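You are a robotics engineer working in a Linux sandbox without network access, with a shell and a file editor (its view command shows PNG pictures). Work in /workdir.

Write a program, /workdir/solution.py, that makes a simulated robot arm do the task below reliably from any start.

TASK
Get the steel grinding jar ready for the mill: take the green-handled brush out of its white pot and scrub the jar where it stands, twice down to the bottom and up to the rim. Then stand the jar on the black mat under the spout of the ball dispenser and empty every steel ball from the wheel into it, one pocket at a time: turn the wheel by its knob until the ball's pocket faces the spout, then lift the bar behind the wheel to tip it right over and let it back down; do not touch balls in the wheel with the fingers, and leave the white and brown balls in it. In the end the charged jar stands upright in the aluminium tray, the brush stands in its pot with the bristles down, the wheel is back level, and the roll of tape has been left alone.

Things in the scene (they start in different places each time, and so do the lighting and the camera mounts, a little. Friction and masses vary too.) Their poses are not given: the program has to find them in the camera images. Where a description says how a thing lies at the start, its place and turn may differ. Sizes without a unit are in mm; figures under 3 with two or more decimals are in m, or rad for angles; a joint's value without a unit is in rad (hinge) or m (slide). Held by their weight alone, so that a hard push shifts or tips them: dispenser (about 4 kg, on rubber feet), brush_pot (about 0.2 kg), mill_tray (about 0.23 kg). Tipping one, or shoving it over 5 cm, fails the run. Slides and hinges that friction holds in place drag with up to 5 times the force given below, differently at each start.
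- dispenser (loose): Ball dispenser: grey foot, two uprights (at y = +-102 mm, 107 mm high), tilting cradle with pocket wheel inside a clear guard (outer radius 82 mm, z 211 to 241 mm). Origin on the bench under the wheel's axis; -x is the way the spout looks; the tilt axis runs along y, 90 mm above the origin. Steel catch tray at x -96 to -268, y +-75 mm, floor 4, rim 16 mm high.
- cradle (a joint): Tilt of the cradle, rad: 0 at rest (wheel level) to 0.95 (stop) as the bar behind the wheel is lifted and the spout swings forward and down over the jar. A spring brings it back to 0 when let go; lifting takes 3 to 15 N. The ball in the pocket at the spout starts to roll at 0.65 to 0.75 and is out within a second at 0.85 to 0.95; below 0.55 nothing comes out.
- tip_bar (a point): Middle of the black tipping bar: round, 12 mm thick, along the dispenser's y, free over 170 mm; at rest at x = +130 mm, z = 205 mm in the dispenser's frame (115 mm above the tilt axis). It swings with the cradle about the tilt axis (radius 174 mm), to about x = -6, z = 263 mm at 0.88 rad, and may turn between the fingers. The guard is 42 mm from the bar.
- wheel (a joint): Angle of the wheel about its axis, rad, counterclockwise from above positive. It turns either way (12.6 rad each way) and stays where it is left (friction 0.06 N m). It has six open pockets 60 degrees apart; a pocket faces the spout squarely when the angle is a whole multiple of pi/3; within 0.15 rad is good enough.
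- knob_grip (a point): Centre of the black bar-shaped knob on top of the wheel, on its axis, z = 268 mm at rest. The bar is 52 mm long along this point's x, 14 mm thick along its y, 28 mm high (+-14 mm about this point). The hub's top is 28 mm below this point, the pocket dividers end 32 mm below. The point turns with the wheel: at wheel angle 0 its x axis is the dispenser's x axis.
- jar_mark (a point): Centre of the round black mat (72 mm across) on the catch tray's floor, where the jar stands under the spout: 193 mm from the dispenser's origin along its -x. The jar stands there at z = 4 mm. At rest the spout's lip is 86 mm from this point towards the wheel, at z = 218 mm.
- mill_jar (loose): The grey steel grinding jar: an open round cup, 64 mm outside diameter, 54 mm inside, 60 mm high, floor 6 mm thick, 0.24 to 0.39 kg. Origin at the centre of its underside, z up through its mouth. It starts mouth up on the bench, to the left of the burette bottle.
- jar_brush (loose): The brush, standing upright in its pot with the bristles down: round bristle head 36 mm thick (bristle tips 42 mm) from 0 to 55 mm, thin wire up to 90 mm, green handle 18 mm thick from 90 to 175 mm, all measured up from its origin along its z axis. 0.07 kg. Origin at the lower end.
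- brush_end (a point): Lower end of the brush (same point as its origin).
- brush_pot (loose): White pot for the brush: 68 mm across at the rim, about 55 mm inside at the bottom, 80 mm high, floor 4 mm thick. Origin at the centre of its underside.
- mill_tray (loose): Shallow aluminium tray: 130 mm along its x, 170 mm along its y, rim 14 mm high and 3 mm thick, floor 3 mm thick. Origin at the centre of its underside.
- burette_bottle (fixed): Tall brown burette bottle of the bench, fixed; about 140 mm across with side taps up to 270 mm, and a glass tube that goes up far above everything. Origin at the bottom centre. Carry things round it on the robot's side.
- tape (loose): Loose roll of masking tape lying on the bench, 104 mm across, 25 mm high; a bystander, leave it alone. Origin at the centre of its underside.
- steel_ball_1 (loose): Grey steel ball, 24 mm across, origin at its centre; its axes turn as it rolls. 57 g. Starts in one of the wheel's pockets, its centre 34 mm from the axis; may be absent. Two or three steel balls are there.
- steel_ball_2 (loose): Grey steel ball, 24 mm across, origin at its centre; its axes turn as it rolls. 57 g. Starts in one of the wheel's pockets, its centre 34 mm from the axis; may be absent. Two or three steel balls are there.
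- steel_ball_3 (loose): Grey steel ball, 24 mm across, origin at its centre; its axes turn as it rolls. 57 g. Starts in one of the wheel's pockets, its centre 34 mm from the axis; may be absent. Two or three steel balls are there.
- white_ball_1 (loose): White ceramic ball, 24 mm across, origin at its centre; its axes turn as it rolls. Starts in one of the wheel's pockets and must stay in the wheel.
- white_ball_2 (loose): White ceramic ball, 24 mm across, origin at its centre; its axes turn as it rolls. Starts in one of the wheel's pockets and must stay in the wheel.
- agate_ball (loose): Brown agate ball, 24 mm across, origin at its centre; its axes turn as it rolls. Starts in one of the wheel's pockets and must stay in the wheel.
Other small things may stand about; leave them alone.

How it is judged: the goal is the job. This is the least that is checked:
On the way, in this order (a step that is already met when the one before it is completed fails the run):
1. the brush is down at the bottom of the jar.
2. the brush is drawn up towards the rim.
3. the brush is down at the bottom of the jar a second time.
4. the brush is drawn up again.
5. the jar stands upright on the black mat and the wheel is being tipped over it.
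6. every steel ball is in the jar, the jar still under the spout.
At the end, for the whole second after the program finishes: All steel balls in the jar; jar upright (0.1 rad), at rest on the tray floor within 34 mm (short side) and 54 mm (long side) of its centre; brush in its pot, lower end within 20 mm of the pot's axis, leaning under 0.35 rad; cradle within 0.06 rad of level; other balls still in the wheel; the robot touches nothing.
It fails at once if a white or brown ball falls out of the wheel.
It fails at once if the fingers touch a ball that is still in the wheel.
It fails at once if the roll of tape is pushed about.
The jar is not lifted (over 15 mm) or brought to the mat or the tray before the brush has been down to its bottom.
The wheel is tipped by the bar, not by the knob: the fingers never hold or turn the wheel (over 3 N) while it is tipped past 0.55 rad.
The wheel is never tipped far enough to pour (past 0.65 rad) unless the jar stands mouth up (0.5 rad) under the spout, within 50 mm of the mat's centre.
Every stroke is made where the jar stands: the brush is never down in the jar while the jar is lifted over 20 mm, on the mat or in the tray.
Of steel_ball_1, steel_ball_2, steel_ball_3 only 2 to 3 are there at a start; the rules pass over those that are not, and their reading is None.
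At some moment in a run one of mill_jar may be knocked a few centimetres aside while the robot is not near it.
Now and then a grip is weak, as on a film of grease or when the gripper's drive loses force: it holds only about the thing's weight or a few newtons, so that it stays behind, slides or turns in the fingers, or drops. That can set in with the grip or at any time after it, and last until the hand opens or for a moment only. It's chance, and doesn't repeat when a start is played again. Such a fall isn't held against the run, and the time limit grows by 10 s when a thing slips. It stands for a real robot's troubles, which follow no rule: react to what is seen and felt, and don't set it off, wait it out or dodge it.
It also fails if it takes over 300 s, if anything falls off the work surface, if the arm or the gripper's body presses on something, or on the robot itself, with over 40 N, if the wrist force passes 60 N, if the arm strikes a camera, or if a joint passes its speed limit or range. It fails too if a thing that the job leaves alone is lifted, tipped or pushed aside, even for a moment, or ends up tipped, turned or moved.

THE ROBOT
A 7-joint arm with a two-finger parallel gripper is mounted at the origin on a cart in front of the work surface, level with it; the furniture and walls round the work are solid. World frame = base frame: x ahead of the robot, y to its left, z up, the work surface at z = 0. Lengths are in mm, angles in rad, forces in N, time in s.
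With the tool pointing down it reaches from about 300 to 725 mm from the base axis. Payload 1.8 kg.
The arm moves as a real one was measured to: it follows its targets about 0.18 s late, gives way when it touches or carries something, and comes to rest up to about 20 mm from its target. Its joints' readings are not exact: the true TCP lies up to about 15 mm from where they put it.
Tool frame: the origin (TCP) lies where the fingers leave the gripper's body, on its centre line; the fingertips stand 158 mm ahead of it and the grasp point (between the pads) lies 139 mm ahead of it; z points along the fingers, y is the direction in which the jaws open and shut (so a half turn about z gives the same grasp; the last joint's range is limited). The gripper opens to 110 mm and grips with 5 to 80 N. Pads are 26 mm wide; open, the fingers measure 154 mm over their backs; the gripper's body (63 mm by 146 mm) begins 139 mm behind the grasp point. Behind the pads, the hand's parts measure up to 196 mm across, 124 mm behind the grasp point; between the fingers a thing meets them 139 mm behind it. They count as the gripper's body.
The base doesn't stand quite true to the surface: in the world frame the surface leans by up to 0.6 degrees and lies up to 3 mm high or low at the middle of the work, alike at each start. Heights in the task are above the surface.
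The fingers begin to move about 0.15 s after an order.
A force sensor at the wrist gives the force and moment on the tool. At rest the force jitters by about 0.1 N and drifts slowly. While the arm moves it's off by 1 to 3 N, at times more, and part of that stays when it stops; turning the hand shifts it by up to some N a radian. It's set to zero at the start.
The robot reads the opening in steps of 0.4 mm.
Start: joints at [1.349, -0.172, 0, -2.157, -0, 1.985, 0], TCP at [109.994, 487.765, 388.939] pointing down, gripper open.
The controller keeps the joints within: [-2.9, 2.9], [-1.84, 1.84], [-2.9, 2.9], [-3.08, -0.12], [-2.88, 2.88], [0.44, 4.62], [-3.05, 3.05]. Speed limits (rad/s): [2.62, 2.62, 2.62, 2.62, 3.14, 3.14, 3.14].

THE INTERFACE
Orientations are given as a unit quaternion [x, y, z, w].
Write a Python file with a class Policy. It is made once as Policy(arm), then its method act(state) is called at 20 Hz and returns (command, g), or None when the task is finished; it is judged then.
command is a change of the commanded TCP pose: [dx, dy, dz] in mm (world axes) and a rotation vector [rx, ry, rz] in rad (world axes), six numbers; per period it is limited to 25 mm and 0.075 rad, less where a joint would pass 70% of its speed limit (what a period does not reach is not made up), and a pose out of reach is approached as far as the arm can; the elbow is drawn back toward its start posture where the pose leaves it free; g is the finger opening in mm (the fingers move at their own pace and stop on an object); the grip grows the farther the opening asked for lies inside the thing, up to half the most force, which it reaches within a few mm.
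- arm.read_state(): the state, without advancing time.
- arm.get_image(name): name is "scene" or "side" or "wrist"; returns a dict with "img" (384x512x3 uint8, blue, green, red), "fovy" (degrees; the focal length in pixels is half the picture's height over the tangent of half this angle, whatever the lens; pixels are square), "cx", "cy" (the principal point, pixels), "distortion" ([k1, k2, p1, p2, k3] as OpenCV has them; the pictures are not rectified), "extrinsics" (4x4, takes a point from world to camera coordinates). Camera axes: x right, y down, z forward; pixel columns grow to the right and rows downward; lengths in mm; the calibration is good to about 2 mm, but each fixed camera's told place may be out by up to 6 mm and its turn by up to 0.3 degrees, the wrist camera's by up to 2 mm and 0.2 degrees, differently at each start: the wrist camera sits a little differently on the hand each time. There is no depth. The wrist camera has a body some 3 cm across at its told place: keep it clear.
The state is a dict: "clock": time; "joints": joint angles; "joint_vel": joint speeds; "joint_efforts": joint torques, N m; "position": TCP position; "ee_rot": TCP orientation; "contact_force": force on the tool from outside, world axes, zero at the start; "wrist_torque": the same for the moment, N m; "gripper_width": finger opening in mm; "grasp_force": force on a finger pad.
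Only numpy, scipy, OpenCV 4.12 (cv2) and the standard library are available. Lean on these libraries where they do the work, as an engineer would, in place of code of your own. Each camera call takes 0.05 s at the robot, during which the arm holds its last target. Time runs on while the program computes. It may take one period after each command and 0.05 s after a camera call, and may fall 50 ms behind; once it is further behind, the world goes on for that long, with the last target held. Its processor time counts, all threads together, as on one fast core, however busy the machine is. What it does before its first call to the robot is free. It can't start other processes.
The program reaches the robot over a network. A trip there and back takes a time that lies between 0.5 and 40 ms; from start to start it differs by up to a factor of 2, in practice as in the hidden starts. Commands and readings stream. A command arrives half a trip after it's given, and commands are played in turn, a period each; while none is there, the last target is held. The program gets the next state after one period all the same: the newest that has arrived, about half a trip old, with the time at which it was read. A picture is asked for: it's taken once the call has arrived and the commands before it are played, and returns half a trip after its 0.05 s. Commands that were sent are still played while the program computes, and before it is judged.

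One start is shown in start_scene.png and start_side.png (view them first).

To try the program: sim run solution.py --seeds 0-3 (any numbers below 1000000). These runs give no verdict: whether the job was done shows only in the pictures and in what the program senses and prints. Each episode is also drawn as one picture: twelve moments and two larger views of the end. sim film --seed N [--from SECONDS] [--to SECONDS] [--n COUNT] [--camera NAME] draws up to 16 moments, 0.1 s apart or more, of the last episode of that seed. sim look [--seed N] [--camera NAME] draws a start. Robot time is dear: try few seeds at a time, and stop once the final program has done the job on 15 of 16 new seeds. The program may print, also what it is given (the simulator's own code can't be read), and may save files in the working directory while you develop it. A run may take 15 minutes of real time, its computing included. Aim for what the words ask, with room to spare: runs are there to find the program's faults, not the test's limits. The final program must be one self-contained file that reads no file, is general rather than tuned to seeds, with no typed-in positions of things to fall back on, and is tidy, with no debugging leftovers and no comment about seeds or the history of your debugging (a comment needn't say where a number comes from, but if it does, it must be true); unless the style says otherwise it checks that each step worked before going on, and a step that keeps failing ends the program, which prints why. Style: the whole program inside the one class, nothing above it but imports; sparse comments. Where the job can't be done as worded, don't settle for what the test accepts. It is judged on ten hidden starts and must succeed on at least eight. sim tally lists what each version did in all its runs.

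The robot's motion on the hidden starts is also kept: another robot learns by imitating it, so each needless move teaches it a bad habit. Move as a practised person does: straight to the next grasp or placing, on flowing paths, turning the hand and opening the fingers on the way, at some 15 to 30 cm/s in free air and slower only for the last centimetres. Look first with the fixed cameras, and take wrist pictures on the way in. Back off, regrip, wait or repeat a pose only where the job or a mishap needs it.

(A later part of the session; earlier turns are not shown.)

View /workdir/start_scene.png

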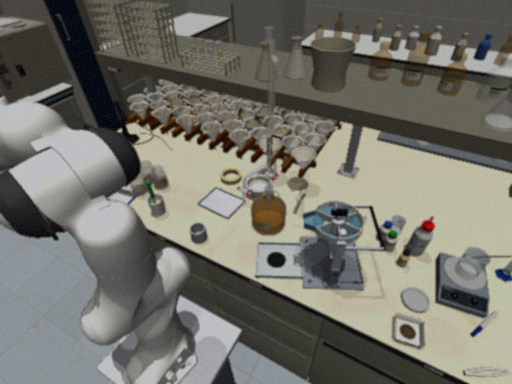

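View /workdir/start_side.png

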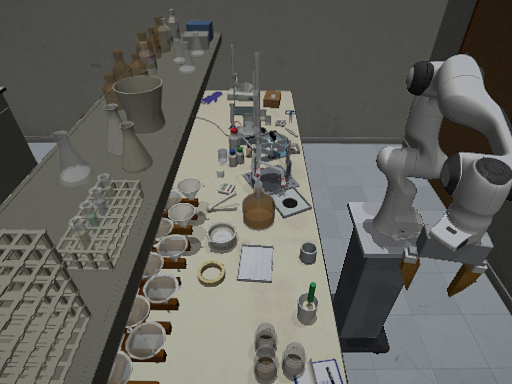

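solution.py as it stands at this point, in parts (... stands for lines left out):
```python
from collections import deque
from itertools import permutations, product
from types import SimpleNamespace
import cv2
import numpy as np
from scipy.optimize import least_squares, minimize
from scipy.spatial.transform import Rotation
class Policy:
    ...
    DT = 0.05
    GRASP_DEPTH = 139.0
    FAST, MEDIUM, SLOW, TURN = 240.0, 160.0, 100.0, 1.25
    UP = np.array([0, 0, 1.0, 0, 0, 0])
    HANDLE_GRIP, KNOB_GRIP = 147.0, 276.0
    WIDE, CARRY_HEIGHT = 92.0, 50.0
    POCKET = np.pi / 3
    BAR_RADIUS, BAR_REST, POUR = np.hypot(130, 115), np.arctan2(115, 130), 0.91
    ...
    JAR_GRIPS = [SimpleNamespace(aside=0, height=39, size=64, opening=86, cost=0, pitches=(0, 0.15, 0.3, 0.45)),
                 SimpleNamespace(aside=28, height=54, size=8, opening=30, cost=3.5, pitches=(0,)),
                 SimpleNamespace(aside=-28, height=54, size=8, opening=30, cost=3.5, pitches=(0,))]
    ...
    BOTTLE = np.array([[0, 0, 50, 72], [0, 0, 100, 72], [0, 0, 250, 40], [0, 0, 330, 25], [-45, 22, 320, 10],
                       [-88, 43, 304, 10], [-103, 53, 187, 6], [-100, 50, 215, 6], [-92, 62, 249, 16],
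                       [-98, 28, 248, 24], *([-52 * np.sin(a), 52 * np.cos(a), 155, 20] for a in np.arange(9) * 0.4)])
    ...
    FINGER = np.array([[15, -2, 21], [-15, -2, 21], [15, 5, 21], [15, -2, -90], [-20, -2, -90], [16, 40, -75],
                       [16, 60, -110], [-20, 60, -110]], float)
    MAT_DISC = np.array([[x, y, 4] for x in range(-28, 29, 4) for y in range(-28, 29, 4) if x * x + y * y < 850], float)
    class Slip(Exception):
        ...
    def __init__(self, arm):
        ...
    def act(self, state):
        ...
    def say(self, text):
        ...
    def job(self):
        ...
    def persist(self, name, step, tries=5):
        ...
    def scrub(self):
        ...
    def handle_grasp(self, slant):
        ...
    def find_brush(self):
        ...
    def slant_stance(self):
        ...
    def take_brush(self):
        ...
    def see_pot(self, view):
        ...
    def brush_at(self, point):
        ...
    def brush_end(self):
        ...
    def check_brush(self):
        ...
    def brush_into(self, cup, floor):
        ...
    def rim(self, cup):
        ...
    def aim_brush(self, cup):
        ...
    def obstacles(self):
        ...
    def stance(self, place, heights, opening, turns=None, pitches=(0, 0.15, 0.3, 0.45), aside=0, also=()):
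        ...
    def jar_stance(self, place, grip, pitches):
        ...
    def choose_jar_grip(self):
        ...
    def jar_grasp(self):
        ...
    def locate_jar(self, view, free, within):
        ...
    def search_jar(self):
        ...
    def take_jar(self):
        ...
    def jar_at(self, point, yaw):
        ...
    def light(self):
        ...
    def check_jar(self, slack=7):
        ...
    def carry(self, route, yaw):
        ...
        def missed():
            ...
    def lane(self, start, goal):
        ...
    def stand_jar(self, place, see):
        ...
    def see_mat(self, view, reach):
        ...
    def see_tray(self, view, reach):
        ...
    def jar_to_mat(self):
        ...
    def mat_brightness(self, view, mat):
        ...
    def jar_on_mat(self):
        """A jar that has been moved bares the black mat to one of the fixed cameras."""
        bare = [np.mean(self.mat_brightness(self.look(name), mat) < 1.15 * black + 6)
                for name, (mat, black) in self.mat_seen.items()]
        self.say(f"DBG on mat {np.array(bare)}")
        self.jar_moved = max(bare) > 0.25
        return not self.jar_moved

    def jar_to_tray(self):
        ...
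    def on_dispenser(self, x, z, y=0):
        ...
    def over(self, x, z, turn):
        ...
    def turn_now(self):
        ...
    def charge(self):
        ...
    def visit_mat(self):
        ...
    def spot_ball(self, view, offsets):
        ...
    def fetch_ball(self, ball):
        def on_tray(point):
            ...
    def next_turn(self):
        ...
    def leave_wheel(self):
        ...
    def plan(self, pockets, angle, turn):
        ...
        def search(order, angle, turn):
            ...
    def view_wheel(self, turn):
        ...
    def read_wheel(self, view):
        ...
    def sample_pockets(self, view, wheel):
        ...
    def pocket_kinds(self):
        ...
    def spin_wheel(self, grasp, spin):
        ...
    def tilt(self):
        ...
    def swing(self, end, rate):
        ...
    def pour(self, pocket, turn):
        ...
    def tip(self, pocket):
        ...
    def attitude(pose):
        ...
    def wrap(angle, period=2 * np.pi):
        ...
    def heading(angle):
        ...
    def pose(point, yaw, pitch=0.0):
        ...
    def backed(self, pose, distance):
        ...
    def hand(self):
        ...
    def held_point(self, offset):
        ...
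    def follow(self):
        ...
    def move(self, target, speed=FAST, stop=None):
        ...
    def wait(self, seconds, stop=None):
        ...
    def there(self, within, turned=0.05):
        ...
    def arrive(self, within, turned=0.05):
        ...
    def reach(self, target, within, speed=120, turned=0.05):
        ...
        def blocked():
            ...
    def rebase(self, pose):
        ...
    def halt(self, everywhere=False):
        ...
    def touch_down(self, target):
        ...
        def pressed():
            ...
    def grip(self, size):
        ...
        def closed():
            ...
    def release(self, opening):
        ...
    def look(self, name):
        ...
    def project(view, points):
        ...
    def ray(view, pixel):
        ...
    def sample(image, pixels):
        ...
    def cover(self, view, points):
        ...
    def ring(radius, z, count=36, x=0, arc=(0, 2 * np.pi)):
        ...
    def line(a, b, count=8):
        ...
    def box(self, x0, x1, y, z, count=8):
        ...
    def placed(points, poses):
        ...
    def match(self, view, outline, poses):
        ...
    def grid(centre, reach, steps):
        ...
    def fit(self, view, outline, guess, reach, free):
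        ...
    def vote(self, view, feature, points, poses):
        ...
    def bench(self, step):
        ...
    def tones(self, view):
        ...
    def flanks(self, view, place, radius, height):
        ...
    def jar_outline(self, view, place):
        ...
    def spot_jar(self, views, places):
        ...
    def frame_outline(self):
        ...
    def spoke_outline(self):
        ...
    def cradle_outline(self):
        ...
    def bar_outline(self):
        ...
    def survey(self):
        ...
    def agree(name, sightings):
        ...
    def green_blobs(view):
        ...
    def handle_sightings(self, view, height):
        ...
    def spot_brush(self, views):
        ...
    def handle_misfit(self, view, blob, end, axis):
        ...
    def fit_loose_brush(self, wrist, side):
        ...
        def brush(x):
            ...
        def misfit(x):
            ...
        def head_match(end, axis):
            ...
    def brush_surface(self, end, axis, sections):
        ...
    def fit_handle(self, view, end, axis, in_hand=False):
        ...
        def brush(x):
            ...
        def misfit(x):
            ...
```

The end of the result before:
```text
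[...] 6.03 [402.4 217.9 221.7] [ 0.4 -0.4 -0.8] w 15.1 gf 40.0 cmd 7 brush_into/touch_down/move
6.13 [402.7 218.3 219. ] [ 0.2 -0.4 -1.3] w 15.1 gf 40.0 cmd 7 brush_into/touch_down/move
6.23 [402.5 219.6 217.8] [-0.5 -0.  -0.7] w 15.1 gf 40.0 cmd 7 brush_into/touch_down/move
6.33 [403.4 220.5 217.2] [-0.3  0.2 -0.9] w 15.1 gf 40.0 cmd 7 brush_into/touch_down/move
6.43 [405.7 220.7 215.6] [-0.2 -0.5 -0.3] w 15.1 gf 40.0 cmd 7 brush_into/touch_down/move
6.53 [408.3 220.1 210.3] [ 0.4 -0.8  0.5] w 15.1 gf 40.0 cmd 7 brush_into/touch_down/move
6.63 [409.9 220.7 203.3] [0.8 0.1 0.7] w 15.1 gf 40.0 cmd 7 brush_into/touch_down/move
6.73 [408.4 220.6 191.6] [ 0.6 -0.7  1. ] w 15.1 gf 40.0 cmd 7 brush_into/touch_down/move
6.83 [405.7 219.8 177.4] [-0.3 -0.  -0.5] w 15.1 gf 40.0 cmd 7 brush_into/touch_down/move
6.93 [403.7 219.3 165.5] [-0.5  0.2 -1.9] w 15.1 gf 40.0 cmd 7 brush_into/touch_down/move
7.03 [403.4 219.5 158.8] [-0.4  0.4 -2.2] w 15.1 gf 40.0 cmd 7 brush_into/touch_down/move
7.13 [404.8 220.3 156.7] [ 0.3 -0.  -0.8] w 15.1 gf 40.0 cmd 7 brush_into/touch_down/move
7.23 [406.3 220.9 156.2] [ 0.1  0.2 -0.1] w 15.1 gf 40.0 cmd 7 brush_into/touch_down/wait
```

```bash
cd /workdir && sed -i 's/max(bare) > 0.25/max(bare) > 0.33/' solution.py && cp solution.py sol_dbg.py && sed -i '/self.say(f\?"DBG/d' solution.py && awk 'length>120{print FILENAME": "FNR": "length}' solution.py; python3 -m pyflakes solution.py; sed -n 1,330p solution.py
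```

```bash
cd /workdir && sed -n 331,800p solution.py
```

```text
solution.py: 153: 121
solution.py: 280: 123
solution.py:438:9: local variable 'touched' is assigned to but never used
from collections import deque
from itertools import permutations, product
from types import SimpleNamespace

import cv2
import numpy as np
from scipy.optimize import least_squares, minimize
from scipy.spatial.transform import Rotation


class Policy:
    """Scrubs the jar, charges it with the steel balls and stands it in the tray.

    Hand poses are [x, y, z, yaw, lean about x, lean about y] of the grasp point, places of things
    [x, y, z, yaw]. The steps of the job are generators that yield once per control period.
    """

    DT = 0.05
    GRASP_DEPTH = 139.0
    FAST, MEDIUM, SLOW, TURN = 240.0, 160.0, 100.0, 1.25
    UP = np.array([0, 0, 1.0, 0, 0, 0])
    HANDLE_GRIP, KNOB_GRIP = 147.0, 276.0
    WIDE, CARRY_HEIGHT = 92.0, 50.0
    POCKET = np.pi / 3
    BAR_RADIUS, BAR_REST, POUR = np.hypot(130, 115), np.arctan2(115, 130), 0.91
    # Grips on the jar: round it, or on its wall where there is no room for the open hand.
    JAR_GRIPS = [SimpleNamespace(aside=0, height=39, size=64, opening=86, cost=0, pitches=(0, 0.15, 0.3, 0.45)),
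                 SimpleNamespace(aside=28, height=54, size=8, opening=30, cost=3.5, pitches=(0,)),
                 SimpleNamespace(aside=-28, height=54, size=8, opening=30, cost=3.5, pitches=(0,))]
    # Balls [x, y, z, radius] that wrap the bottle and its tap, from the bottle's foot.
    BOTTLE = np.array([[0, 0, 50, 72], [0, 0, 100, 72], [0, 0, 250, 40], [0, 0, 330, 25], [-45, 22, 320, 10],
                       [-88, 43, 304, 10], [-103, 53, 187, 6], [-100, 50, 215, 6], [-92, 62, 249, 16],
                       [-98, 28, 248, 24], *([-52 * np.sin(a), 52 * np.cos(a), 155, 20] for a in np.arange(9) * 0.4)])

    # Corners of a finger, from the middle of its pad.
    FINGER = np.array([[15, -2, 21], [-15, -2, 21], [15, 5, 21], [15, -2, -90], [-20, -2, -90], [16, 40, -75],
                       [16, 60, -110], [-20, 60, -110]], float)

    MAT_DISC = np.array([[x, y, 4] for x in range(-28, 29, 4) for y in range(-28, 29, 4) if x * x + y * y < 850], float)

    class Slip(Exception):
        """The thing in the hand is not where the grip should keep it."""

    def __init__(self, arm):
        self.arm = arm
        self.state = arm.read_state()
        self.opening, self.held = 110.0, None
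        self.goal = self.reference = self.sent = self.hand()
        self.window = np.hanning(11)[1:-1] / np.hanning(11).sum()
        self.trail = deque([self.goal] * len(self.window), len(self.window))
        self.played = deque([self.goal] * 8, 8)
        self.trim = np.zeros(6)
        self.servo = np.eye(6)
        self.lifts = deque([0.0] * 8, 8)
        self.mount = self.shift = None
        self.strokes, self.scrubbed = 0, False
        self.hold, self.cramped = self.JAR_GRIPS[0], False
        self.steps = self.job()

    def act(self, state):
        periods = round((state["clock"] - self.state["clock"]) / self.DT)
        self.played.extend([self.played[-1]] * max(periods - 1, 0) + [self.reference])
        self.state = state
        self.lifts.append(state["contact_force"][2])
        try:
            if self.held and abs(state["gripper_width"] - self.held) > 4.5:
                self.held = None
                self.steps.throw(self.Slip("the grip gave way"))
            else:
                next(self.steps)
        except StopIteration:
            return None
        except RuntimeError as reason:
            self.say(f"giving up: {reason}")
            return None
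        return self.follow(), self.opening

    def say(self, text):
        print(f"{self.state['clock']:5.1f} s  {text}")

    # The job

    def job(self):
        self.survey()
        yield from self.persist("scrubbing the jar", self.scrub)
        yield from self.persist("standing the jar on the mat", self.jar_to_mat)
        yield from self.charge()
        yield from self.persist("standing the jar in the tray", self.jar_to_tray)
        yield from self.arrive(8)
        self.say("finished")

    def persist(self, name, step, tries=5):
        for _ in range(tries):
            try:
                return (yield from step())
            except self.Slip as reason:
                self.say(f"{name}: {reason}")
                self.held, self.servo = None, np.eye(6)
        raise RuntimeError(f"{name} failed {tries} times")

    # The brush

    def scrub(self):
        lengthwise = yield from self.take_brush()
        while self.strokes < 2 and lengthwise:
            yield from self.brush_into(self.jar, 6)
            yield from self.move(self.goal + 54 * self.UP, 130)
            if self.strokes == 0:
                yield from self.arrive(6)
                yield from self.check_brush()
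            self.strokes += 1
        yield from self.brush_into(self.pot, 4)
        yield from self.release(52)
        yield from self.move(self.backed(self.goal, 85), self.MEDIUM)
        if not lengthwise:
            raise self.Slip("the brush was picked up askew and needs a new grip")
        self.brush = self.fit_handle(self.look("wrist"), self.pot[:3] + [0, 0, 4], np.array([0, 0, 1.0]))
        if np.linalg.norm(self.brush[0][:2] - self.pot[:2]) > 18:
            raise self.Slip("the brush does not stand in its pot")
        self.scrubbed = True

    def handle_grasp(self, slant):
        end, axis = self.brush
        grasp = self.pose(end + self.HANDLE_GRIP * axis, *(slant or (self.yaw, self.pitch)))
        if not slant and axis[2] < np.cos(0.1):
            grasp[4:] += Rotation.align_vectors(axis, [0, 0, 1])[0].as_rotvec()[:2]
        return grasp

    def find_brush(self):
        """Lets go, rises and measures the brush wherever it has come to rest."""
        yield from self.release(self.WIDE)
        spot = self.hand()[:3]
        yield from self.move(self.goal + max(0, 240 - self.goal[2]) * self.UP, self.MEDIUM)
        spot = self.pot[:3] if spot[2] < 120 else spot
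        for across in (0, 110, -110):
            yaw = self.dispenser[3] + np.pi
            yield from self.move(self.pose(np.r_[min(spot[0], 420), max(spot[1] + across - 70, 190), 370], yaw))
            yield from self.arrive(8)
            brush = self.fit_loose_brush(self.look("wrist"), self.look("side"))
            if brush:
                return brush
        raise RuntimeError("the brush is not to be seen")

    def slant_stance(self):
        """Yaw and pitch for a fallen brush: the hand leans half as far, and as far the other way to stand it up."""
        end, axis = self.brush
        middle, lean = end + self.HANDLE_GRIP * axis, np.arccos(axis[2])
        toward, leans = np.arctan2(middle[1], middle[0]), np.array([max(lean - 0.95, 0), lean / 2])
        cups = [[*cup[:2], self.rim(cup) - 20, 36] for cup in (self.pot, self.jar)]
        options = []
        for sign in (1, -1):
            yaw = toward + self.wrap(np.arctan2(sign * axis[1], sign * axis[0]) - toward)
            options.append(self.stance(middle, [15, 60], 40, yaw - self.dispenser[3] - [np.pi], sign * leans, also=cups))
        cost, *stance = min(options)
        if cost > 14:
            raise RuntimeError("the brush has fallen where there is no room for the hand")
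        return stance

    def take_brush(self):
        """Grips the handle; True if the fingers lie along it, as scrubbing needs."""
        self.dropped = self.shift is not None
        if self.dropped:
            self.brush = yield from self.find_brush()
        self.opening, lengthwise = 52.0, self.brush[1][2] > np.cos(0.4)
        cup = self.jar if lengthwise else self.pot
        _, self.yaw, self.pitch = self.stance(cup, self.HANDLE_GRIP + np.array([6, 50, 95]), 18)
        slant = None if lengthwise else self.slant_stance()
        grasp = self.handle_grasp(slant)
        if slant:
            yield from self.move(np.r_[grasp[:2], 280, grasp[3:]])
        yield from self.move(self.backed(grasp, 115))
        yield from self.move(self.backed(grasp, 68), self.SLOW)
        view = self.look("wrist")
        if self.shift is None:
            # The arm's readings differ from the fixed cameras by about the same for all that stands nearby.
            self.shift = self.see_pot(view)
            self.jar, self.bottle = self.jar + self.shift, self.bottle + self.shift
            self.brush = (self.pot[:3] + [0, 0, 4], self.brush[1])
        self.brush = self.fit_handle(view, *self.brush)
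        grasp = self.handle_grasp(slant)
        yield from self.move(self.backed(grasp, 50), self.SLOW)
        if grasp[2] > self.pot[2] + 32:
            yield from self.reach(grasp, 6)
        else:
            self.opening = 40.0
            yield from self.reach(np.r_[grasp[:2], self.pot[2] + 40, grasp[3:]], 6)
            yield from self.touch_down(np.r_[grasp[:2], self.pot[2] + 24, grasp[3:]])
        yield from self.grip(18)
        view = self.look("wrist")
        end, axis = self.fit_handle(view, *self.brush, in_hand=True)
        # The brush still stands on its end, which calibrates the length that the camera sees.
        self.overhang = (self.brush[0] - end) @ axis
        self.gripped = ((end - view.grasp) @ view.tool, axis @ view.tool)
        self.carried = (self.gripped[0] + self.overhang * self.gripped[1], self.gripped[1])
        if slant:
            yield from self.move(np.r_[self.goal[:2], 240, self.goal[3:]], self.MEDIUM)
        return lengthwise

    def see_pot(self, view):
        """Measures the pot from the hand; returns how far it is from where it was thought to be."""
        rim = np.vstack([self.ring(34, 80), self.ring(31, 80)])
        pot, match = self.fit(view, rim, self.pot, [35, 35, 8, 0], "xyz")
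        shift = (pot - self.pot) * (match > 0.2)
        self.pot += shift
        return shift

    def brush_at(self, point):
        """The hand pose that holds the brush upright with its end at point."""
        end, axis = self.carried
        pose = self.pose(point, self.yaw, np.arctan2(-axis[0], -axis[2]))
        pose[:3] -= self.attitude(pose).apply(end)
        return pose

    def brush_end(self):
        return self.held_point(self.carried[0])

    def check_brush(self):
        """Measures the brush in the hand; if it has slid, stands it back in the cup for a new grip."""
        view = self.look("wrist")
        end, axis = self.fit_handle(view, view.grasp + view.tool @ self.gripped[0], view.tool @ self.gripped[1], True)
        slid = (self.gripped[0] - (end - view.grasp) @ view.tool) @ self.gripped[1]
        end = end + self.overhang * axis
        self.carried = ((end - view.grasp) @ view.tool, axis @ view.tool)
        if abs(slid) > 55 or self.carried[1] @ self.gripped[1] < np.cos(0.35):
            raise self.Slip("the brush has left its place in the fingers")
        cup = next((cup for cup in (self.pot, self.jar) if np.linalg.norm(end[:2] - cup[:2]) < 14), None)
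        if abs(slid) > 8 and cup is not None and end[2] < cup[2] + 60:
            self.halt()
            yield from self.touch_down(self.brush_at(np.r_[end[:2], cup[2] + 5]))
            raise self.Slip(f"the brush slid {slid:.0f} mm in the fingers")
        self.cover(view, self.brush_surface(end, axis, [(22, 0), (22, 55), (10, 175)]))
        return view

    def brush_into(self, cup, floor):
        """Brings the brush over the cup unless it is in it, and lowers it to the cup's floor."""
        end = self.brush_end()
        if np.linalg.norm(end[:2] - cup[:2]) > 30:
            clear = self.rim(self.pot if cup is self.jar else self.jar)
            yield from self.move(self.brush_at(np.r_[end[:2], clear + 24]), self.MEDIUM)
            yield from self.check_brush()
            yield from self.move(self.brush_at(np.r_[end[:2], clear + 38]), self.MEDIUM)
            yield from self.aim_brush(cup)
        for _ in range(4):
            touched = yield from self.touch_down(self.brush_at(cup[:3] + [0, 0, floor]))
            if not touched:
                yield from self.check_brush()
            height = self.brush_end()[2] - cup[2] - floor
            if height < 12:
                return
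            self.say("the brush did not reach the floor")
            yield from self.move(self.brush_at(np.r_[self.brush_end()[:2], self.rim(cup) + 38]), self.MEDIUM)
            yield from self.aim_brush(cup)
        raise RuntimeError("the brush does not go into its cup")

    def rim(self, cup):
        return cup[2] + (60 if cup is self.jar else 80)

    def aim_brush(self, cup):
        for _ in range(4):
            yield from self.move(self.brush_at(np.r_[cup[:2], self.rim(cup) + 40]), 210)
            yield from self.move(self.brush_at(np.r_[cup[:2], self.rim(cup) + 20]), 70)
            yield from self.arrive(25)
            view = yield from self.check_brush()
            if cup is self.pot and self.dropped:
                self.see_pot(view)
            if cup is self.pot or self.locate_jar(view, "xy", 15):
                break
        else:
            raise RuntimeError("the hand's camera does not find the jar")
        yield from self.move(self.brush_at(np.r_[cup[:2], self.rim(cup) + 12]), self.SLOW)
        yield from self.wait(1.0, lambda: np.linalg.norm(self.brush_end()[:2] - cup[:2]) < 5)

    # The jar

    def obstacles(self):
        pot = [[*self.pot[:2], z, radius] for z, radius in ((25, 36), (60, 38))]
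        handle = [[*(self.brush[0] + along * self.brush[1]), 12] for along in (110, 140, 170)]
        tube = [[*self.bottle[:2], z, 40] for z in (400, 470)]
        spout = [[*self.on_dispenser(x, z, y), 8] for x, z in ((-105, 218), (-90, 240)) for y in (-25, 0, 25)]
        return np.vstack([self.BOTTLE + np.r_[self.bottle[:3], 0], tube, spout, *([pot, handle] if self.scrubbed else [])])

    def stance(self, place, heights, opening, turns=None, pitches=(0, 0.15, 0.3, 0.45), aside=0, also=()):
        """Cost, yaw and pitch, near those wanted at the mat, with which the hand clears the obstacles over place."""
        # Finger, its carriage, body, camera and wrist as boxes: centre and half size, from the grasp point.
        boxes = np.array([[0, opening / 2 + 12, -45, 15, 12, 64], [0, 0, -122, 20, opening / 2 + 43, 17],
                          [0, 0, -183, 32, 73, 45], [62, 0, -203, 30, 28, 28], [0, 0, -310, 50, 50, 85]])
        wanted, obstacles = self.dispenser[3] + np.pi, np.vstack([self.obstacles(), *also])
        options = np.array(list(product(wanted + (np.linspace(-1, 1, 21) if turns is None else turns), pitches)))
        tools = self.attitude(np.array([self.pose(place, *option) for option in options])).as_matrix()
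        points = np.vstack([obstacles[:, :3] - place[:3] - [0, 0, height] for height in heights]) @ tools
        points[..., 1] = np.abs(points[..., 1] - aside)
        gaps = np.linalg.norm(np.maximum(np.abs(points[:, :, None] - boxes[:, :3]) - boxes[:, 3:], 0), axis=-1)
        gaps = (gaps.min(2) - np.tile(obstacles[:, 3], len(heights))).min(1)
        costs = np.abs(options[:, 0] - wanted) + 4 * np.abs(options[:, 1]) + 0.3 * np.maximum(20 - gaps, 0)
        costs += 50 * np.maximum(np.abs(np.arctan2(place[1], place[0]) - options[:, 0]) - 2.75, 0)
        best = np.argmin(costs)
        return costs[best], *options[best]

    def jar_stance(self, place, grip, pitches):
        cost, yaw, pitch = self.stance(place, grip.height + np.array([0, 35, 70, 105]), grip.opening,
                                       pitches=pitches, aside=grip.aside)
        return cost + grip.cost + (10 if self.cramped and not grip.aside else 0), yaw, pitch

    def choose_jar_grip(self):
        choices = []
        for grip in self.JAR_GRIPS:
            if not choices or choices[0][0][0] > grip.cost:
                choices.append((self.jar_stance(self.jar, grip, grip.pitches), grip))
        (_, self.yaw, self.pitch), self.hold = min(choices, key=lambda choice: choice[0][0])

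    def jar_grasp(self):
        point = self.jar[:3] + self.hold.aside * self.heading(self.yaw - np.pi / 2) + [0, 0, self.hold.height]
        return self.pose(point, self.yaw, self.pitch)

    def locate_jar(self, view, free, within):
        """Updates the jar's place; True if the wrist picture shows it within reach of where it was expected."""
        self.cover(view, self.placed(np.vstack([self.ring(37, 0), self.ring(37, 80)]), self.pot)[0])
        near, far = (self.fit(view, self.jar_outline(view, self.jar), self.jar, [reach, reach, 0, 0], "xy")
                     for reach in (16, 66))
        place, match = near if near[1] > (0.75 if self.held else 0.92) * far[1] else far
        if "z" in free:
            place, match = self.fit(view, self.jar_outline(view, place), place, [4, 4, 10, 0], free)
        found = match > (0.215 if self.held else 0.3)
        if not found:
            seen = self.search_jar()
            found = match > 0.15 and np.linalg.norm((seen - place)[:2]) < 15
            place = place if found else seen
        moved = np.linalg.norm((place - self.jar)[:2])
        self.jar[:] = place
        return found and moved < within
```

```text

    def search_jar(self):
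        places = self.grid(self.jar * [1, 1, 0, 0], [120, 120, 0, 0], [6, 6, 1, 1])
        places = places[np.linalg.norm((places - self.pot)[:, :2], axis=1) > 55]
        place, match = max(self.spot_jar([self.look("scene"), self.look("side")], places), key=lambda seen: seen[1])
        if match < 0.3:
            raise RuntimeError("no upright jar is to be seen")
        return np.r_[(place + self.shift)[:2], self.jar[2:]]

    def take_jar(self):
        if self.opening < self.hold.opening and self.goal[2] < 130:
            yield from self.release(self.hold.opening)
        for _ in range(4):
            if self.goal[2] < self.jar[2] + 95:
                yield from self.move(self.backed(self.goal, self.jar[2] + 100 - self.goal[2]), self.MEDIUM)
            self.choose_jar_grip()
            grasp, self.opening = self.jar_grasp(), max(self.hold.opening, 60)
            if self.goal[2] > 200:
                yield from self.move(self.backed(grasp, max(175, self.goal[2] - grasp[2] - 25)))
                yield from self.move(self.backed(grasp, 130), 200)
            yield from self.move(self.backed(grasp, 70), self.MEDIUM)
            yield from self.arrive(65)
            if self.locate_jar(self.look("wrist"), "xyz", 22):
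                break
        else:
            raise RuntimeError("the hand's camera does not find the jar")
        grasp, self.opening = self.jar_grasp(), self.hold.opening
        yield from self.move(self.backed(grasp, 50), self.SLOW)
        self.cramped = True
        yield from self.reach(grasp, 5)
        self.cramped, self.unloaded = False, np.mean(self.lifts)
        yield from self.grip(self.hold.size)
        view = self.look("wrist")
        place, match = self.fit(view, self.jar_outline(view, self.jar), self.jar, [8, 8, 4, 0], "xyz")
        self.jar[:] = place
        self.gripped = self.carried = (place[:3] - view.grasp) @ view.tool

    def jar_at(self, point, yaw):
        pose = self.pose(point, yaw, self.pitch)
        pose[:3] -= self.attitude(pose).apply(self.carried)
        return pose

    def light(self):
        return np.mean(self.lifts) > self.unloaded - 0.8

    def check_jar(self, slack=7):
        """Measures the jar in the hand; if it has slid further than slack, stands it down for a new grip."""
        view = self.look("wrist")
        expected = np.r_[view.grasp + view.tool @ self.gripped, 0]
        outline = self.jar_outline(view, expected)
        near = self.fit(view, outline, expected, [3, 3, 0, 0], "xyz")
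        far = self.fit(view, outline, expected - [0, 0, 20, 0], [6, 6, 20, 0], "xyz")
        place, match = far if far[1] > (1.1 if self.light() else 1.3) * near[1] else near
        if match < (0.27 if self.light() else 0.18) or expected[2] - place[2] > slack:
            yield from self.arrive(10)
            if match > 0.27 and expected[2] - place[2] < 30:
                yield from self.touch_down(self.goal - max(place[2] - self.jar[2], 0) * self.UP)
            raise self.Slip("the jar slid in the fingers")
        self.carried = (place[:3] - view.grasp) @ view.tool
        self.cover(view, self.placed(np.vstack([self.ring(34, -1), self.ring(34, 60)]), place)[0])
        return view

    def carry(self, route, yaw):
        """Lifts the jar a little and takes it along the route, looking whenever its weight is missed."""
        z = self.jar[2] + self.CARRY_HEIGHT
        yield from self.move(self.jar_at(np.r_[self.jar[:2], z], self.yaw), 130)
        yield from self.arrive(28)
        yield from self.check_jar()
        points = np.array([self.jar[:2], *route])
        covered = np.cumsum(np.linalg.norm(np.diff(points, axis=0), axis=1))
        looked = self.state["clock"]

        def missed():
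            self.jar[:2] = self.held_point(self.carried)[:2]
            return self.state["clock"] > looked + 0.5 and self.light()
        for point, share in zip(points[1:], covered / max(covered[-1], 1)):
            target = self.jar_at(np.r_[point, z], self.yaw + (yaw - self.yaw) * share)
            while (yield from self.move(target, 210, missed)):
                yield from self.check_jar()
                looked = self.state["clock"]
        self.yaw, self.jar[:2] = yaw, points[-1]

    def lane(self, start, goal):
        """Waypoints that take the jar round the bottle's tap on the robot's side, and round the pot."""
        x, y = self.bottle[0] - 215, self.bottle[1] + 45
        low, high = sorted([start[1], goal[1]])
        route = [np.array([x, np.clip(y + side, low, high)]) for side in (-70, 85) if low < y + 85 and high > y - 70]
        route = [start[:2], *(route if start[1] < goal[1] else route[::-1]), goal[:2]]
        along = (route[-1] - route[-2]) / max(np.linalg.norm(route[-1] - route[-2]), 1)
        ahead = np.clip((self.pot[:2] - route[-2]) @ along, 0, np.linalg.norm(route[-1] - route[-2]))
        away = route[-2] + ahead * along - self.pot[:2]
        if np.linalg.norm(away) < 110:
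            route.insert(-1, self.pot[:2] + 120 * away / np.linalg.norm(away))
        return route[1:]

    def stand_jar(self, place, see):
        """Refines place with the jar in hand over it, stands the jar there, lets go and looks at it.

        Returns the jar's offset from place, in the frame of place.
        """
        place[2] = self.jar[2] - 2
        yield from self.move(self.goal - 8 * self.UP, 40)
        yield from self.arrive(12)
        see((yield from self.check_jar(slack=22)), 26)
        bottom = self.jar_at(place[:3] + [0, 0, 4], self.yaw)
        self.jar[:3] = place[:3] + [0, 0, 4]
        yield from self.move(bottom + 18 * self.UP, 70)
        touched = yield from self.touch_down(bottom)
        self.jar[:3] += (self.hand() - bottom)[:3]
        yield from self.release(self.hold.opening)
        yield from self.move(self.backed(self.goal, 60), self.MEDIUM)
        yield from self.move(self.pose(self.goal[:3] + [0, 0, 55], self.yaw), 200)
        view = self.look("wrist")
        if not self.locate_jar(view, "xyz", np.inf):
            raise self.Slip("the jar does not stand where it was put")
        self.cover(view, self.placed(np.vstack([self.ring(33, 0), self.ring(33, 60)]), self.jar)[0])
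        place[2] = self.jar[2] - 4
        see(view, 16)
        offset = Rotation.from_euler("z", -place[3]).apply((self.jar - place)[:3])[:2]
        return offset

    def see_mat(self, view, reach):
        """Refines the mat's place from the rim of its tray and from as much of its own black edge as shows."""
        places = self.grid(self.mat, [reach, reach, 0, 0], [1, 1, 1, 1])
        light = np.where(view.clear, np.log(view.image[..., 1] + 10.0), np.nan).astype(np.float32)
        outer, inner = (self.sample(light, self.project(view, self.placed(self.ring(radius, 4, 48), places)))
                        for radius in (37.5, 34.5))
        steel = self.sample(view.image[..., 1], self.project(view, self.placed(self.box(-60, 0, 60, 4), self.mat)))
        black = np.log(0.62 * np.percentile(steel, 20) + 10)
        edge = np.nansum(np.clip(outer - inner, 0, 0.6) * (inner < black), axis=1) / 48
        rim = self.match(view, np.vstack([self.box(-75, 97, 75, 16), self.box(-72.5, 94.5, 72.5, 16)]), places)
        best = np.argmax(3 * edge + rim)
        self.mat[:] = places[best]
        self.bottle[:2] = self.mat[:2] + self.mat_to_bottle

    def see_tray(self, view, reach):
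        seen, match = self.fit(view, self.box(-64, 64, 84, 14, 18), self.tray, [reach, reach, 0, 0], "xyr")
        if match > 0.15:
            self.tray[:] = seen

    def jar_to_mat(self):
        yield from self.take_jar()
        # Just beyond the mat's middle, its edge shows past the jar.
        beyond = self.mat[:3] + 12 * self.heading(self.mat[3])
        near = np.linalg.norm((self.jar - self.mat)[:2]) < 90
        yield from self.carry([self.mat[:2]] if near else self.lane(self.jar, beyond), self.mat[3] + np.pi)
        offset = yield from self.stand_jar(self.mat, self.see_mat)
        if np.linalg.norm(offset) > 8.5:
            raise self.Slip("the jar is not in the middle of the mat")
        yield from self.move(self.pose(np.r_[self.goal[:2], 305], self.yaw))
        yield from self.move(self.over(-120, 350, np.pi))

    def mat_brightness(self, view, mat):
        return self.sample(view.image[..., 1], self.project(view, mat[:3] + self.MAT_DISC[None]))[0]

    def jar_on_mat(self):
        """A jar that has been moved bares the black mat to one of the fixed cameras."""
        bare = [np.mean(self.mat_brightness(self.look(name), mat) < 1.15 * black + 6)
                for name, (mat, black) in self.mat_seen.items()]
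        self.jar_moved = max(bare) > 0.33
        return not self.jar_moved

    def jar_to_tray(self):
        yield from self.take_jar()
        yaw = self.jar_stance(self.tray, self.hold, [self.pitch])[1]
        yield from self.carry(self.lane(self.jar, self.tray), yaw)
        offset = yield from self.stand_jar(self.tray, self.see_tray)
        if abs(offset[0]) > 24 or abs(offset[1]) > 40:
            raise self.Slip("the jar is not well inside the tray")

    # The dispenser

    def on_dispenser(self, x, z, y=0):
        return self.placed(np.array([[x, y, z]]), self.dispenser)[0, 0]

    def over(self, x, z, turn):
        return self.pose(self.on_dispenser(x, z), self.dispenser[3] + turn)

    def turn_now(self):
        return self.goal[3] - self.dispenser[3]

    def charge(self):
        self.angle, self.steel_tone, self.pours = None, None, np.zeros(6, int)
        self.colours, self.jar_moved = [[] for _ in range(6)], False
        yield from self.view_wheel(self.turn_now())
        for _ in range(16):
            kinds = self.pocket_kinds()
            self.say(f"pockets: {', '.join(kinds)}")
            steel = [k for k in range(6) if kinds[k] == "steel"]
            if not steel:
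                if "unseen" not in kinds:
                    break
                yield from self.view_wheel(self.next_turn())
                continue
            pocket, grasp, spin, bar = self.plan(steel, self.angle, self.turn_now())
            if self.pours[pocket] > 2:
                raise RuntimeError("a steel ball does not leave its pocket")
            if spin and not (yield from self.spin_wheel(grasp, spin)):
                yield from self.view_wheel(self.turn_now())
                continue
            yield from self.pour(pocket, bar)
            if self.jar_moved:
                self.say("the jar has been moved off the mat")
                yield from self.visit_mat()
                yield from self.persist("standing the jar on the mat", self.jar_to_mat)
                self.jar_moved = False
            elif "steel" not in self.pocket_kinds():
                yield from self.leave_wheel()
                if "steel" not in self.pocket_kinds():
                    continue
            yield from self.view_wheel(self.next_turn())
        else:
            raise RuntimeError("the wheel is still not empty of steel balls")
        if kinds.count("white") != 2 or kinds.count("agate") != 1:
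            raise RuntimeError("the white and brown balls are not all in the wheel")
        if (yield from self.visit_mat()) and np.linalg.norm((self.jar - self.mat)[:2]) > 15:
            yield from self.persist("standing the jar on the mat", self.jar_to_mat)

    def visit_mat(self):
        """Comes down over the mat, finds the jar and puts in any ball that has missed it; True if one had."""
        self.opening = 86.0
        yield from self.move(self.over(-165, 335, np.pi))
        yield from self.move(self.over(-193, 270, np.pi))
        for tries in range(7):
            yield from self.move(self.over(-193, 160, np.pi), 200)
            if tries:
                self.opening = 86.0
                yield from self.arrive(10)
            view = self.look("wrist")
            self.locate_jar(view, "xy", np.inf)
            ball, match = self.spot_ball(view, self.grid([-11, 0, 0, 0], [78, 66, 0, 0], [1.5, 1.5, 1, 1]))
            astray = np.linalg.norm((self.jar - self.mat)[:2]) > 15
            if match < (0.49 if astray else 0.58) or not self.pours.any():
                return tries > 0
            self.say("a ball has missed the jar")
            try:
                yield from self.fetch_ball(ball)
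            except self.Slip as reason:
                self.say(f"fetching the ball: {reason}")
                self.held, self.servo, self.opening = None, np.eye(6), 40.0
            yield from self.move(self.goal + max(0, 125 - self.goal[2]) * self.UP, self.MEDIUM)
        raise RuntimeError("a ball that missed the jar cannot be put into it")

    def spot_ball(self, view, offsets):
        """The most ball-like place on the catch tray, among offsets from the mat, and its match."""
        self.cover(view, self.placed(np.vstack([self.ring(34, 0), self.ring(34, 60)]), self.jar)[0])
        places = self.placed(offsets + [0, 0, 16, 0], self.mat)[0]
        places = places[np.linalg.norm(places[:, :2] - self.jar[:2], axis=1) > 41]
        facing = Rotation.align_vectors(view.eye - places.mean(0), [0, 0, 1])[0]
        outline = facing.apply(self.ring(12, 0, 20).reshape(-1, 3)).reshape(-1, 6)
        matches = self.match(view, outline, np.c_[places, 0 * places[:, 0]])
        return places[np.argmax(matches)], matches.max()

    def fetch_ball(self, ball):
        def on_tray(point):
            return Rotation.from_euler("z", -self.mat[3]).apply(point - self.mat[:3])
        # At a side wall the fingers go across the corner, so that they stand on the rim and not outside it.
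        x, y, _ = on_tray(ball)
        turns = np.linspace(-0.7, 0.7, 15) if abs(y) < 48 else np.sign(x * y) * np.linspace(0.7, 1, 4)
        jar = [[*self.jar[:2], z, 26] for z in (20, 45)]
        _, yaw, pitch = self.stance(ball, [8, 19, 60, 100], 38, turns, (-0.3, -0.15, 0, 0.15, 0.3, 0.45), also=jar)
        self.opening = 38.0
        yield from self.move(self.backed(self.pose(ball, yaw, pitch), 85), self.MEDIUM)
        yield from self.arrive(8)
        seen, match = self.spot_ball(self.look("wrist"), self.grid([x, y, 0, 0], [10, 10, 0, 0], [0.5, 0.5, 1, 1]))
        grasp = self.pose(seen if match > 0.35 else ball, yaw, pitch)
        yield from self.reach(self.backed(grasp, 38), 4)
        yield from self.touch_down(self.backed(grasp, 14))
        self.servo = np.diag([0, 0, 0, 1, 1, 1])
        yield from self.grip(24)
        self.servo = np.eye(6)
        yield from self.move(self.backed(self.goal, 75), self.SLOW)
        _, yaw, pitch = self.stance(self.jar, [90, 125], 38)
        mouth = self.backed(self.pose(self.jar[:3] + [0, 0, 72], yaw, pitch), 15)
        yield from self.move(mouth + 20 * self.UP, self.SLOW)
        yield from self.reach(mouth, 5)
        yield from self.release(38)

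    def next_turn(self):
        """How to hold the hand over the wheel: for the next ball, else for a look from another side."""
        steel = [k for k, kind in enumerate(self.pocket_kinds()) if kind == "steel"]
        if steel:
            return self.plan(steel, self.angle, self.turn_now())[1]
        return np.pi if abs(self.turn_now() - np.pi) > 0.5 else np.pi / 2

    def leave_wheel(self):
        """Heads across the wheel for the jar, looking into the pockets that are still unseen."""
        start, self.opening = self.turn_now(), self.WIDE
        for x in (-15, -75, -130):
            kinds = self.pocket_kinds()
            if "steel" in kinds or "unseen" not in kinds:
                return
            yield from self.move(self.over(x, 335, np.interp(x, [-150, 100], [np.pi, start])), 180)
            self.read_wheel(self.look("wrist"))

    def plan(self, pockets, angle, turn):
        """First step of the order that turns the hand least: pocket, hand on the knob, spin, hand on the bar."""
        toward = np.arctan2(self.dispenser[1], self.dispenser[0]) - self.dispenser[3]

        def search(order, angle, turn):
            if not order:
                return abs(turn - np.pi), None
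            short = self.wrap(-order[0] * self.POCKET - angle)
            if abs(short) < 0.06:
                ways = [(None, 0)]
            else:
                ways = [(self.wrap(angle, np.pi) + half * np.pi, spin) for half in (-1, 0, 1)
                        for spin in (short, short - np.sign(short) * 2 * np.pi) if abs(spin) < 4.3]
                ways = [(grasp, spin) for grasp, spin in ways
                        if max(abs(toward - grasp), abs(toward - grasp - spin)) < 2.85]
            options = [(np.inf, None)]
            for grasp, spin in ways:
                start = turn if grasp is None else grasp
                bar = np.pi / 2 * (1 if start + spin > -0.3 else -1)
                cost = abs(start - turn) + 1.2 * abs(spin) + abs(bar - start - spin)
                options.append((cost + search(order[1:], angle + spin, bar)[0],
                                (order[0], bar if grasp is None else grasp, spin, bar)))
            return min(options, key=lambda option: option[0])
        return min((search(order, angle, turn) for order in permutations(pockets)), key=lambda option: option[0])[1]

    def view_wheel(self, turn):
        self.opening = self.WIDE
        yield from self.move(self.over(0, 340, turn), 200)
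        yield from self.move(self.over(0, 315, turn), 70)
        yield from self.arrive(25, turned=0.3)
        for _ in range(3):
            if self.read_wheel(self.look("wrist")):
                return
            yield from self.move(self.over(0, 345, turn), self.MEDIUM)
            yield from self.arrive(5)
        raise RuntimeError("the wheel is not to be seen level")

    def read_wheel(self, view):
        """Updates the dispenser's place, the wheel's angle and what is known of the pockets."""
        spokes, cradle = self.spoke_outline(), self.cradle_outline()
        first = self.angle is None
        guess = self.dispenser + (np.r_[self.mat[:3] - self.mat_seen["scene"][0][:3], 0] if first else 0)
        place = self.fit(view, cradle, guess, [20, 20, 10, 0] if first else [6, 6, 5, 0], "xyz")[0]
        turns = place + np.outer(np.arange(-0.52, 0.52, 0.01) + (self.angle or 0), [0, 0, 0, 1])
        wheel = self.fit(view, spokes, turns[np.argmax(self.match(view, spokes, turns))], [3, 3, 0, 0], "xyr")[0]
        angle = wheel[3] - place[3]
        turned = np.hstack([self.placed(spokes[:, i:i + 3], [0, 0, 0, angle])[0] for i in (0, 3)])
        place, match = self.fit(view, np.vstack([turned, cradle]), np.r_[wheel[:3], place[3]], [2, 2, 5, 0], "xyz")
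        if match < 0.2:
            return False
        options = place + np.outer(angle + np.array([-1, 0, 1]) * self.POCKET, [0, 0, 0, 1])
        knob = np.argmin(self.vote(view, view.image.max(2), self.box(-22, 22, 2, 280), options))
        wheel = options[knob if first else 1]
        self.dispenser, self.angle = place, wheel[3] - place[3]
        self.sample_pockets(view, wheel)
        return True

    def sample_pockets(self, view, wheel):
        """Collects the blueness of the unclipped pixels where each pocket's ball would be."""
        self.cover(view, self.placed(np.vstack([self.box(-29, 29, 9.5, z) for z in (252, 284)]), wheel)[0])
        self.cover(view, self.placed(np.vstack([self.ring(21, z) for z in (222, 240)]), wheel)[0])
        wall = np.vstack([self.box(20, 76, 2.5, z) for z in (217, 236)])
        for k in range(6):
            self.cover(view, self.placed(wall, wheel + [0, 0, 0, (k + 0.5) * self.POCKET])[0])
        ceiling = 0.9 * np.percentile(view.image[::3, ::3], 99.9, axis=(0, 1))
        for k in range(6):
            centre = wheel[:3] - 34 * self.heading(wheel[3] + k * self.POCKET) + [0, 0, 211]
            radius = 9 * view.focal / np.linalg.norm(centre - view.eye)
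            disc = np.zeros_like(view.clear)
            cv2.circle(disc, np.int32(self.project(view, centre).round()).tolist(), round(radius), 1, -1)
            pixels = view.image[disc & view.clear > 0] + 1.0
            if len(pixels) > radius ** 2:
                tones = np.log(pixels[:, 0] / pixels[:, 2])
                self.colours[k].extend(np.where((pixels < ceiling).all(1), tones, np.nan))

    def pocket_kinds(self):
        """Shadows upset brightness but not hue: the steel is bluer than the ceramic, the floor far bluer."""
        kinds, greys = [], {}
        for k, colours in enumerate(self.colours):
            if not colours:
                kinds.append("unseen")
            elif np.isnan(colours).mean() > 0.75:
                kinds.append("white")
            else:
                tone = np.nanmedian(colours)
                kinds.append("empty" if tone > 0.14 else "agate" if tone < -0.28 else "white")
                if kinds[k] == "white":
                    greys[k] = tone
        if self.steel_tone is None:
            if kinds.count("unseen") > 1 or not greys:
                return ["unseen"] * 6
            self.steel_tone = max(greys.values())
        for k in sorted(greys, key=greys.get, reverse=True):
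            whites = kinds.count("white") + sum(kind == "unseen" and not self.pours[i] for i, kind in enumerate(kinds))
            if greys[k] > self.steel_tone - 0.025 and whites > 2 or kinds.count("white") > 2:
                kinds[k] = "steel"
        return kinds

    def spin_wheel(self, grasp, spin):
        self.opening = 56.0
        yield from self.move(self.over(0, 310, grasp), self.SLOW)
        done = True
        try:
            yield from self.reach(self.over(0, self.KNOB_GRIP, grasp), 4, self.SLOW, turned=0.08)
            self.servo = np.diag([0, 0, 0, 1, 0, 0])
            yield from self.grip(14)
            yield from self.move(self.goal + [0, 0, 0, spin, 0, 0])
            yield from self.arrive(np.inf, turned=0.025)
        except self.Slip as reason:
            self.say(f"turning the wheel: {reason}")
            self.halt(everywhere=True)
            done = False
        self.angle += self.hand()[3] - self.dispenser[3] - grasp
        yield from self.release(64)
        yield from self.move(self.over(0, 318, self.turn_now()), self.MEDIUM)
        return done

    def tilt(self):
        """The cradle's tilt, from how far the fingers have pushed the bar forward."""
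        slack = max(self.state["gripper_width"] - 12, 0) / 2
        reach = 130 + slack + (self.hand() - self.bar_grasp)[:3] @ self.heading(self.dispenser[3])
        return np.arccos(np.clip(reach / self.BAR_RADIUS, -1, 1)) - self.BAR_REST

    def swing(self, end, rate):
        start, along = self.swung, self.heading(self.dispenser[3])
        for angle in self.BAR_REST + np.linspace(start, end, round(abs(end - start) / rate / self.DT) + 2)[1:]:
            offset = self.BAR_RADIUS * (np.cos(angle) * along + [0, 0, np.sin(angle)]) - 130 * along - [0, 0, 115]
            self.goal, self.swung = self.bar_grasp + np.r_[offset, 0, 0, 0], angle - self.BAR_REST
            now = self.BAR_REST + self.tilt()
            tangent = np.r_[-np.sin(now) * along + [0, 0, np.cos(now)], 0, 0, 0]
            self.servo = np.outer(tangent, tangent) + np.diag([0, 0, 0, 1, 1, 1])
            yield

    def pour(self, pocket, turn):
        """Tips the wheel by its bar, provided that the steel ball faces the spout and the jar is under it."""
        if not self.jar_on_mat():
            return
        yield from self.move(self.over(90, 322, turn), 200)
        view = self.look("wrist")
        self.opening = 36.0
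        if not self.read_wheel(view) or abs(self.wrap(self.angle + pocket * self.POCKET)) > 0.1 \
                or self.pocket_kinds()[pocket] != "steel":
            return
        yield from self.move(self.over(130, 295, turn), self.MEDIUM)
        yield from self.move(self.over(130, 258, turn), self.SLOW)
        place, match = self.fit(self.look("wrist"), self.bar_outline(), self.dispenser, [8, 8, 0, 0], "xy")
        x = 130 + ((place - self.dispenser)[:3] @ self.heading(self.dispenser[3]) if match > 0.25 else 0)
        try:
            yield from self.reach(self.over(x, 204, turn), 5, self.SLOW)
        except self.Slip as reason:
            self.say(f"taking the bar: {reason}")
        else:
            yield from self.tip(pocket)
        yield from self.move(self.over(x, 285, turn), 200)
        yield from self.move(self.over(100, 325, turn), 180)

    def tip(self, pocket):
        self.swung, self.bar_grasp = 0, self.goal
        try:
            self.servo = np.diag([0, 0, 0, 1, 1, 1])
            yield from self.grip(12)
            self.bar_grasp = np.r_[self.hand()[:3], self.goal[3:]]
            self.trim += self.goal - self.bar_grasp
            self.rebase(self.bar_grasp)
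            yield from self.swing(0.56, 0.9)
            self.held = None
            if self.jar_on_mat():
                self.pours[pocket] += 1
                self.colours[pocket] = []
                yield from self.swing(self.POUR, 0.9)
                yield from self.wait(1.5, lambda: self.tilt() > 0.86)
                yield from self.wait(0.8)
        except self.Slip as reason:
            self.say(f"tipping the wheel: {reason}")
        yield from self.swing(min(self.swung, 0.15), 0.9)
```

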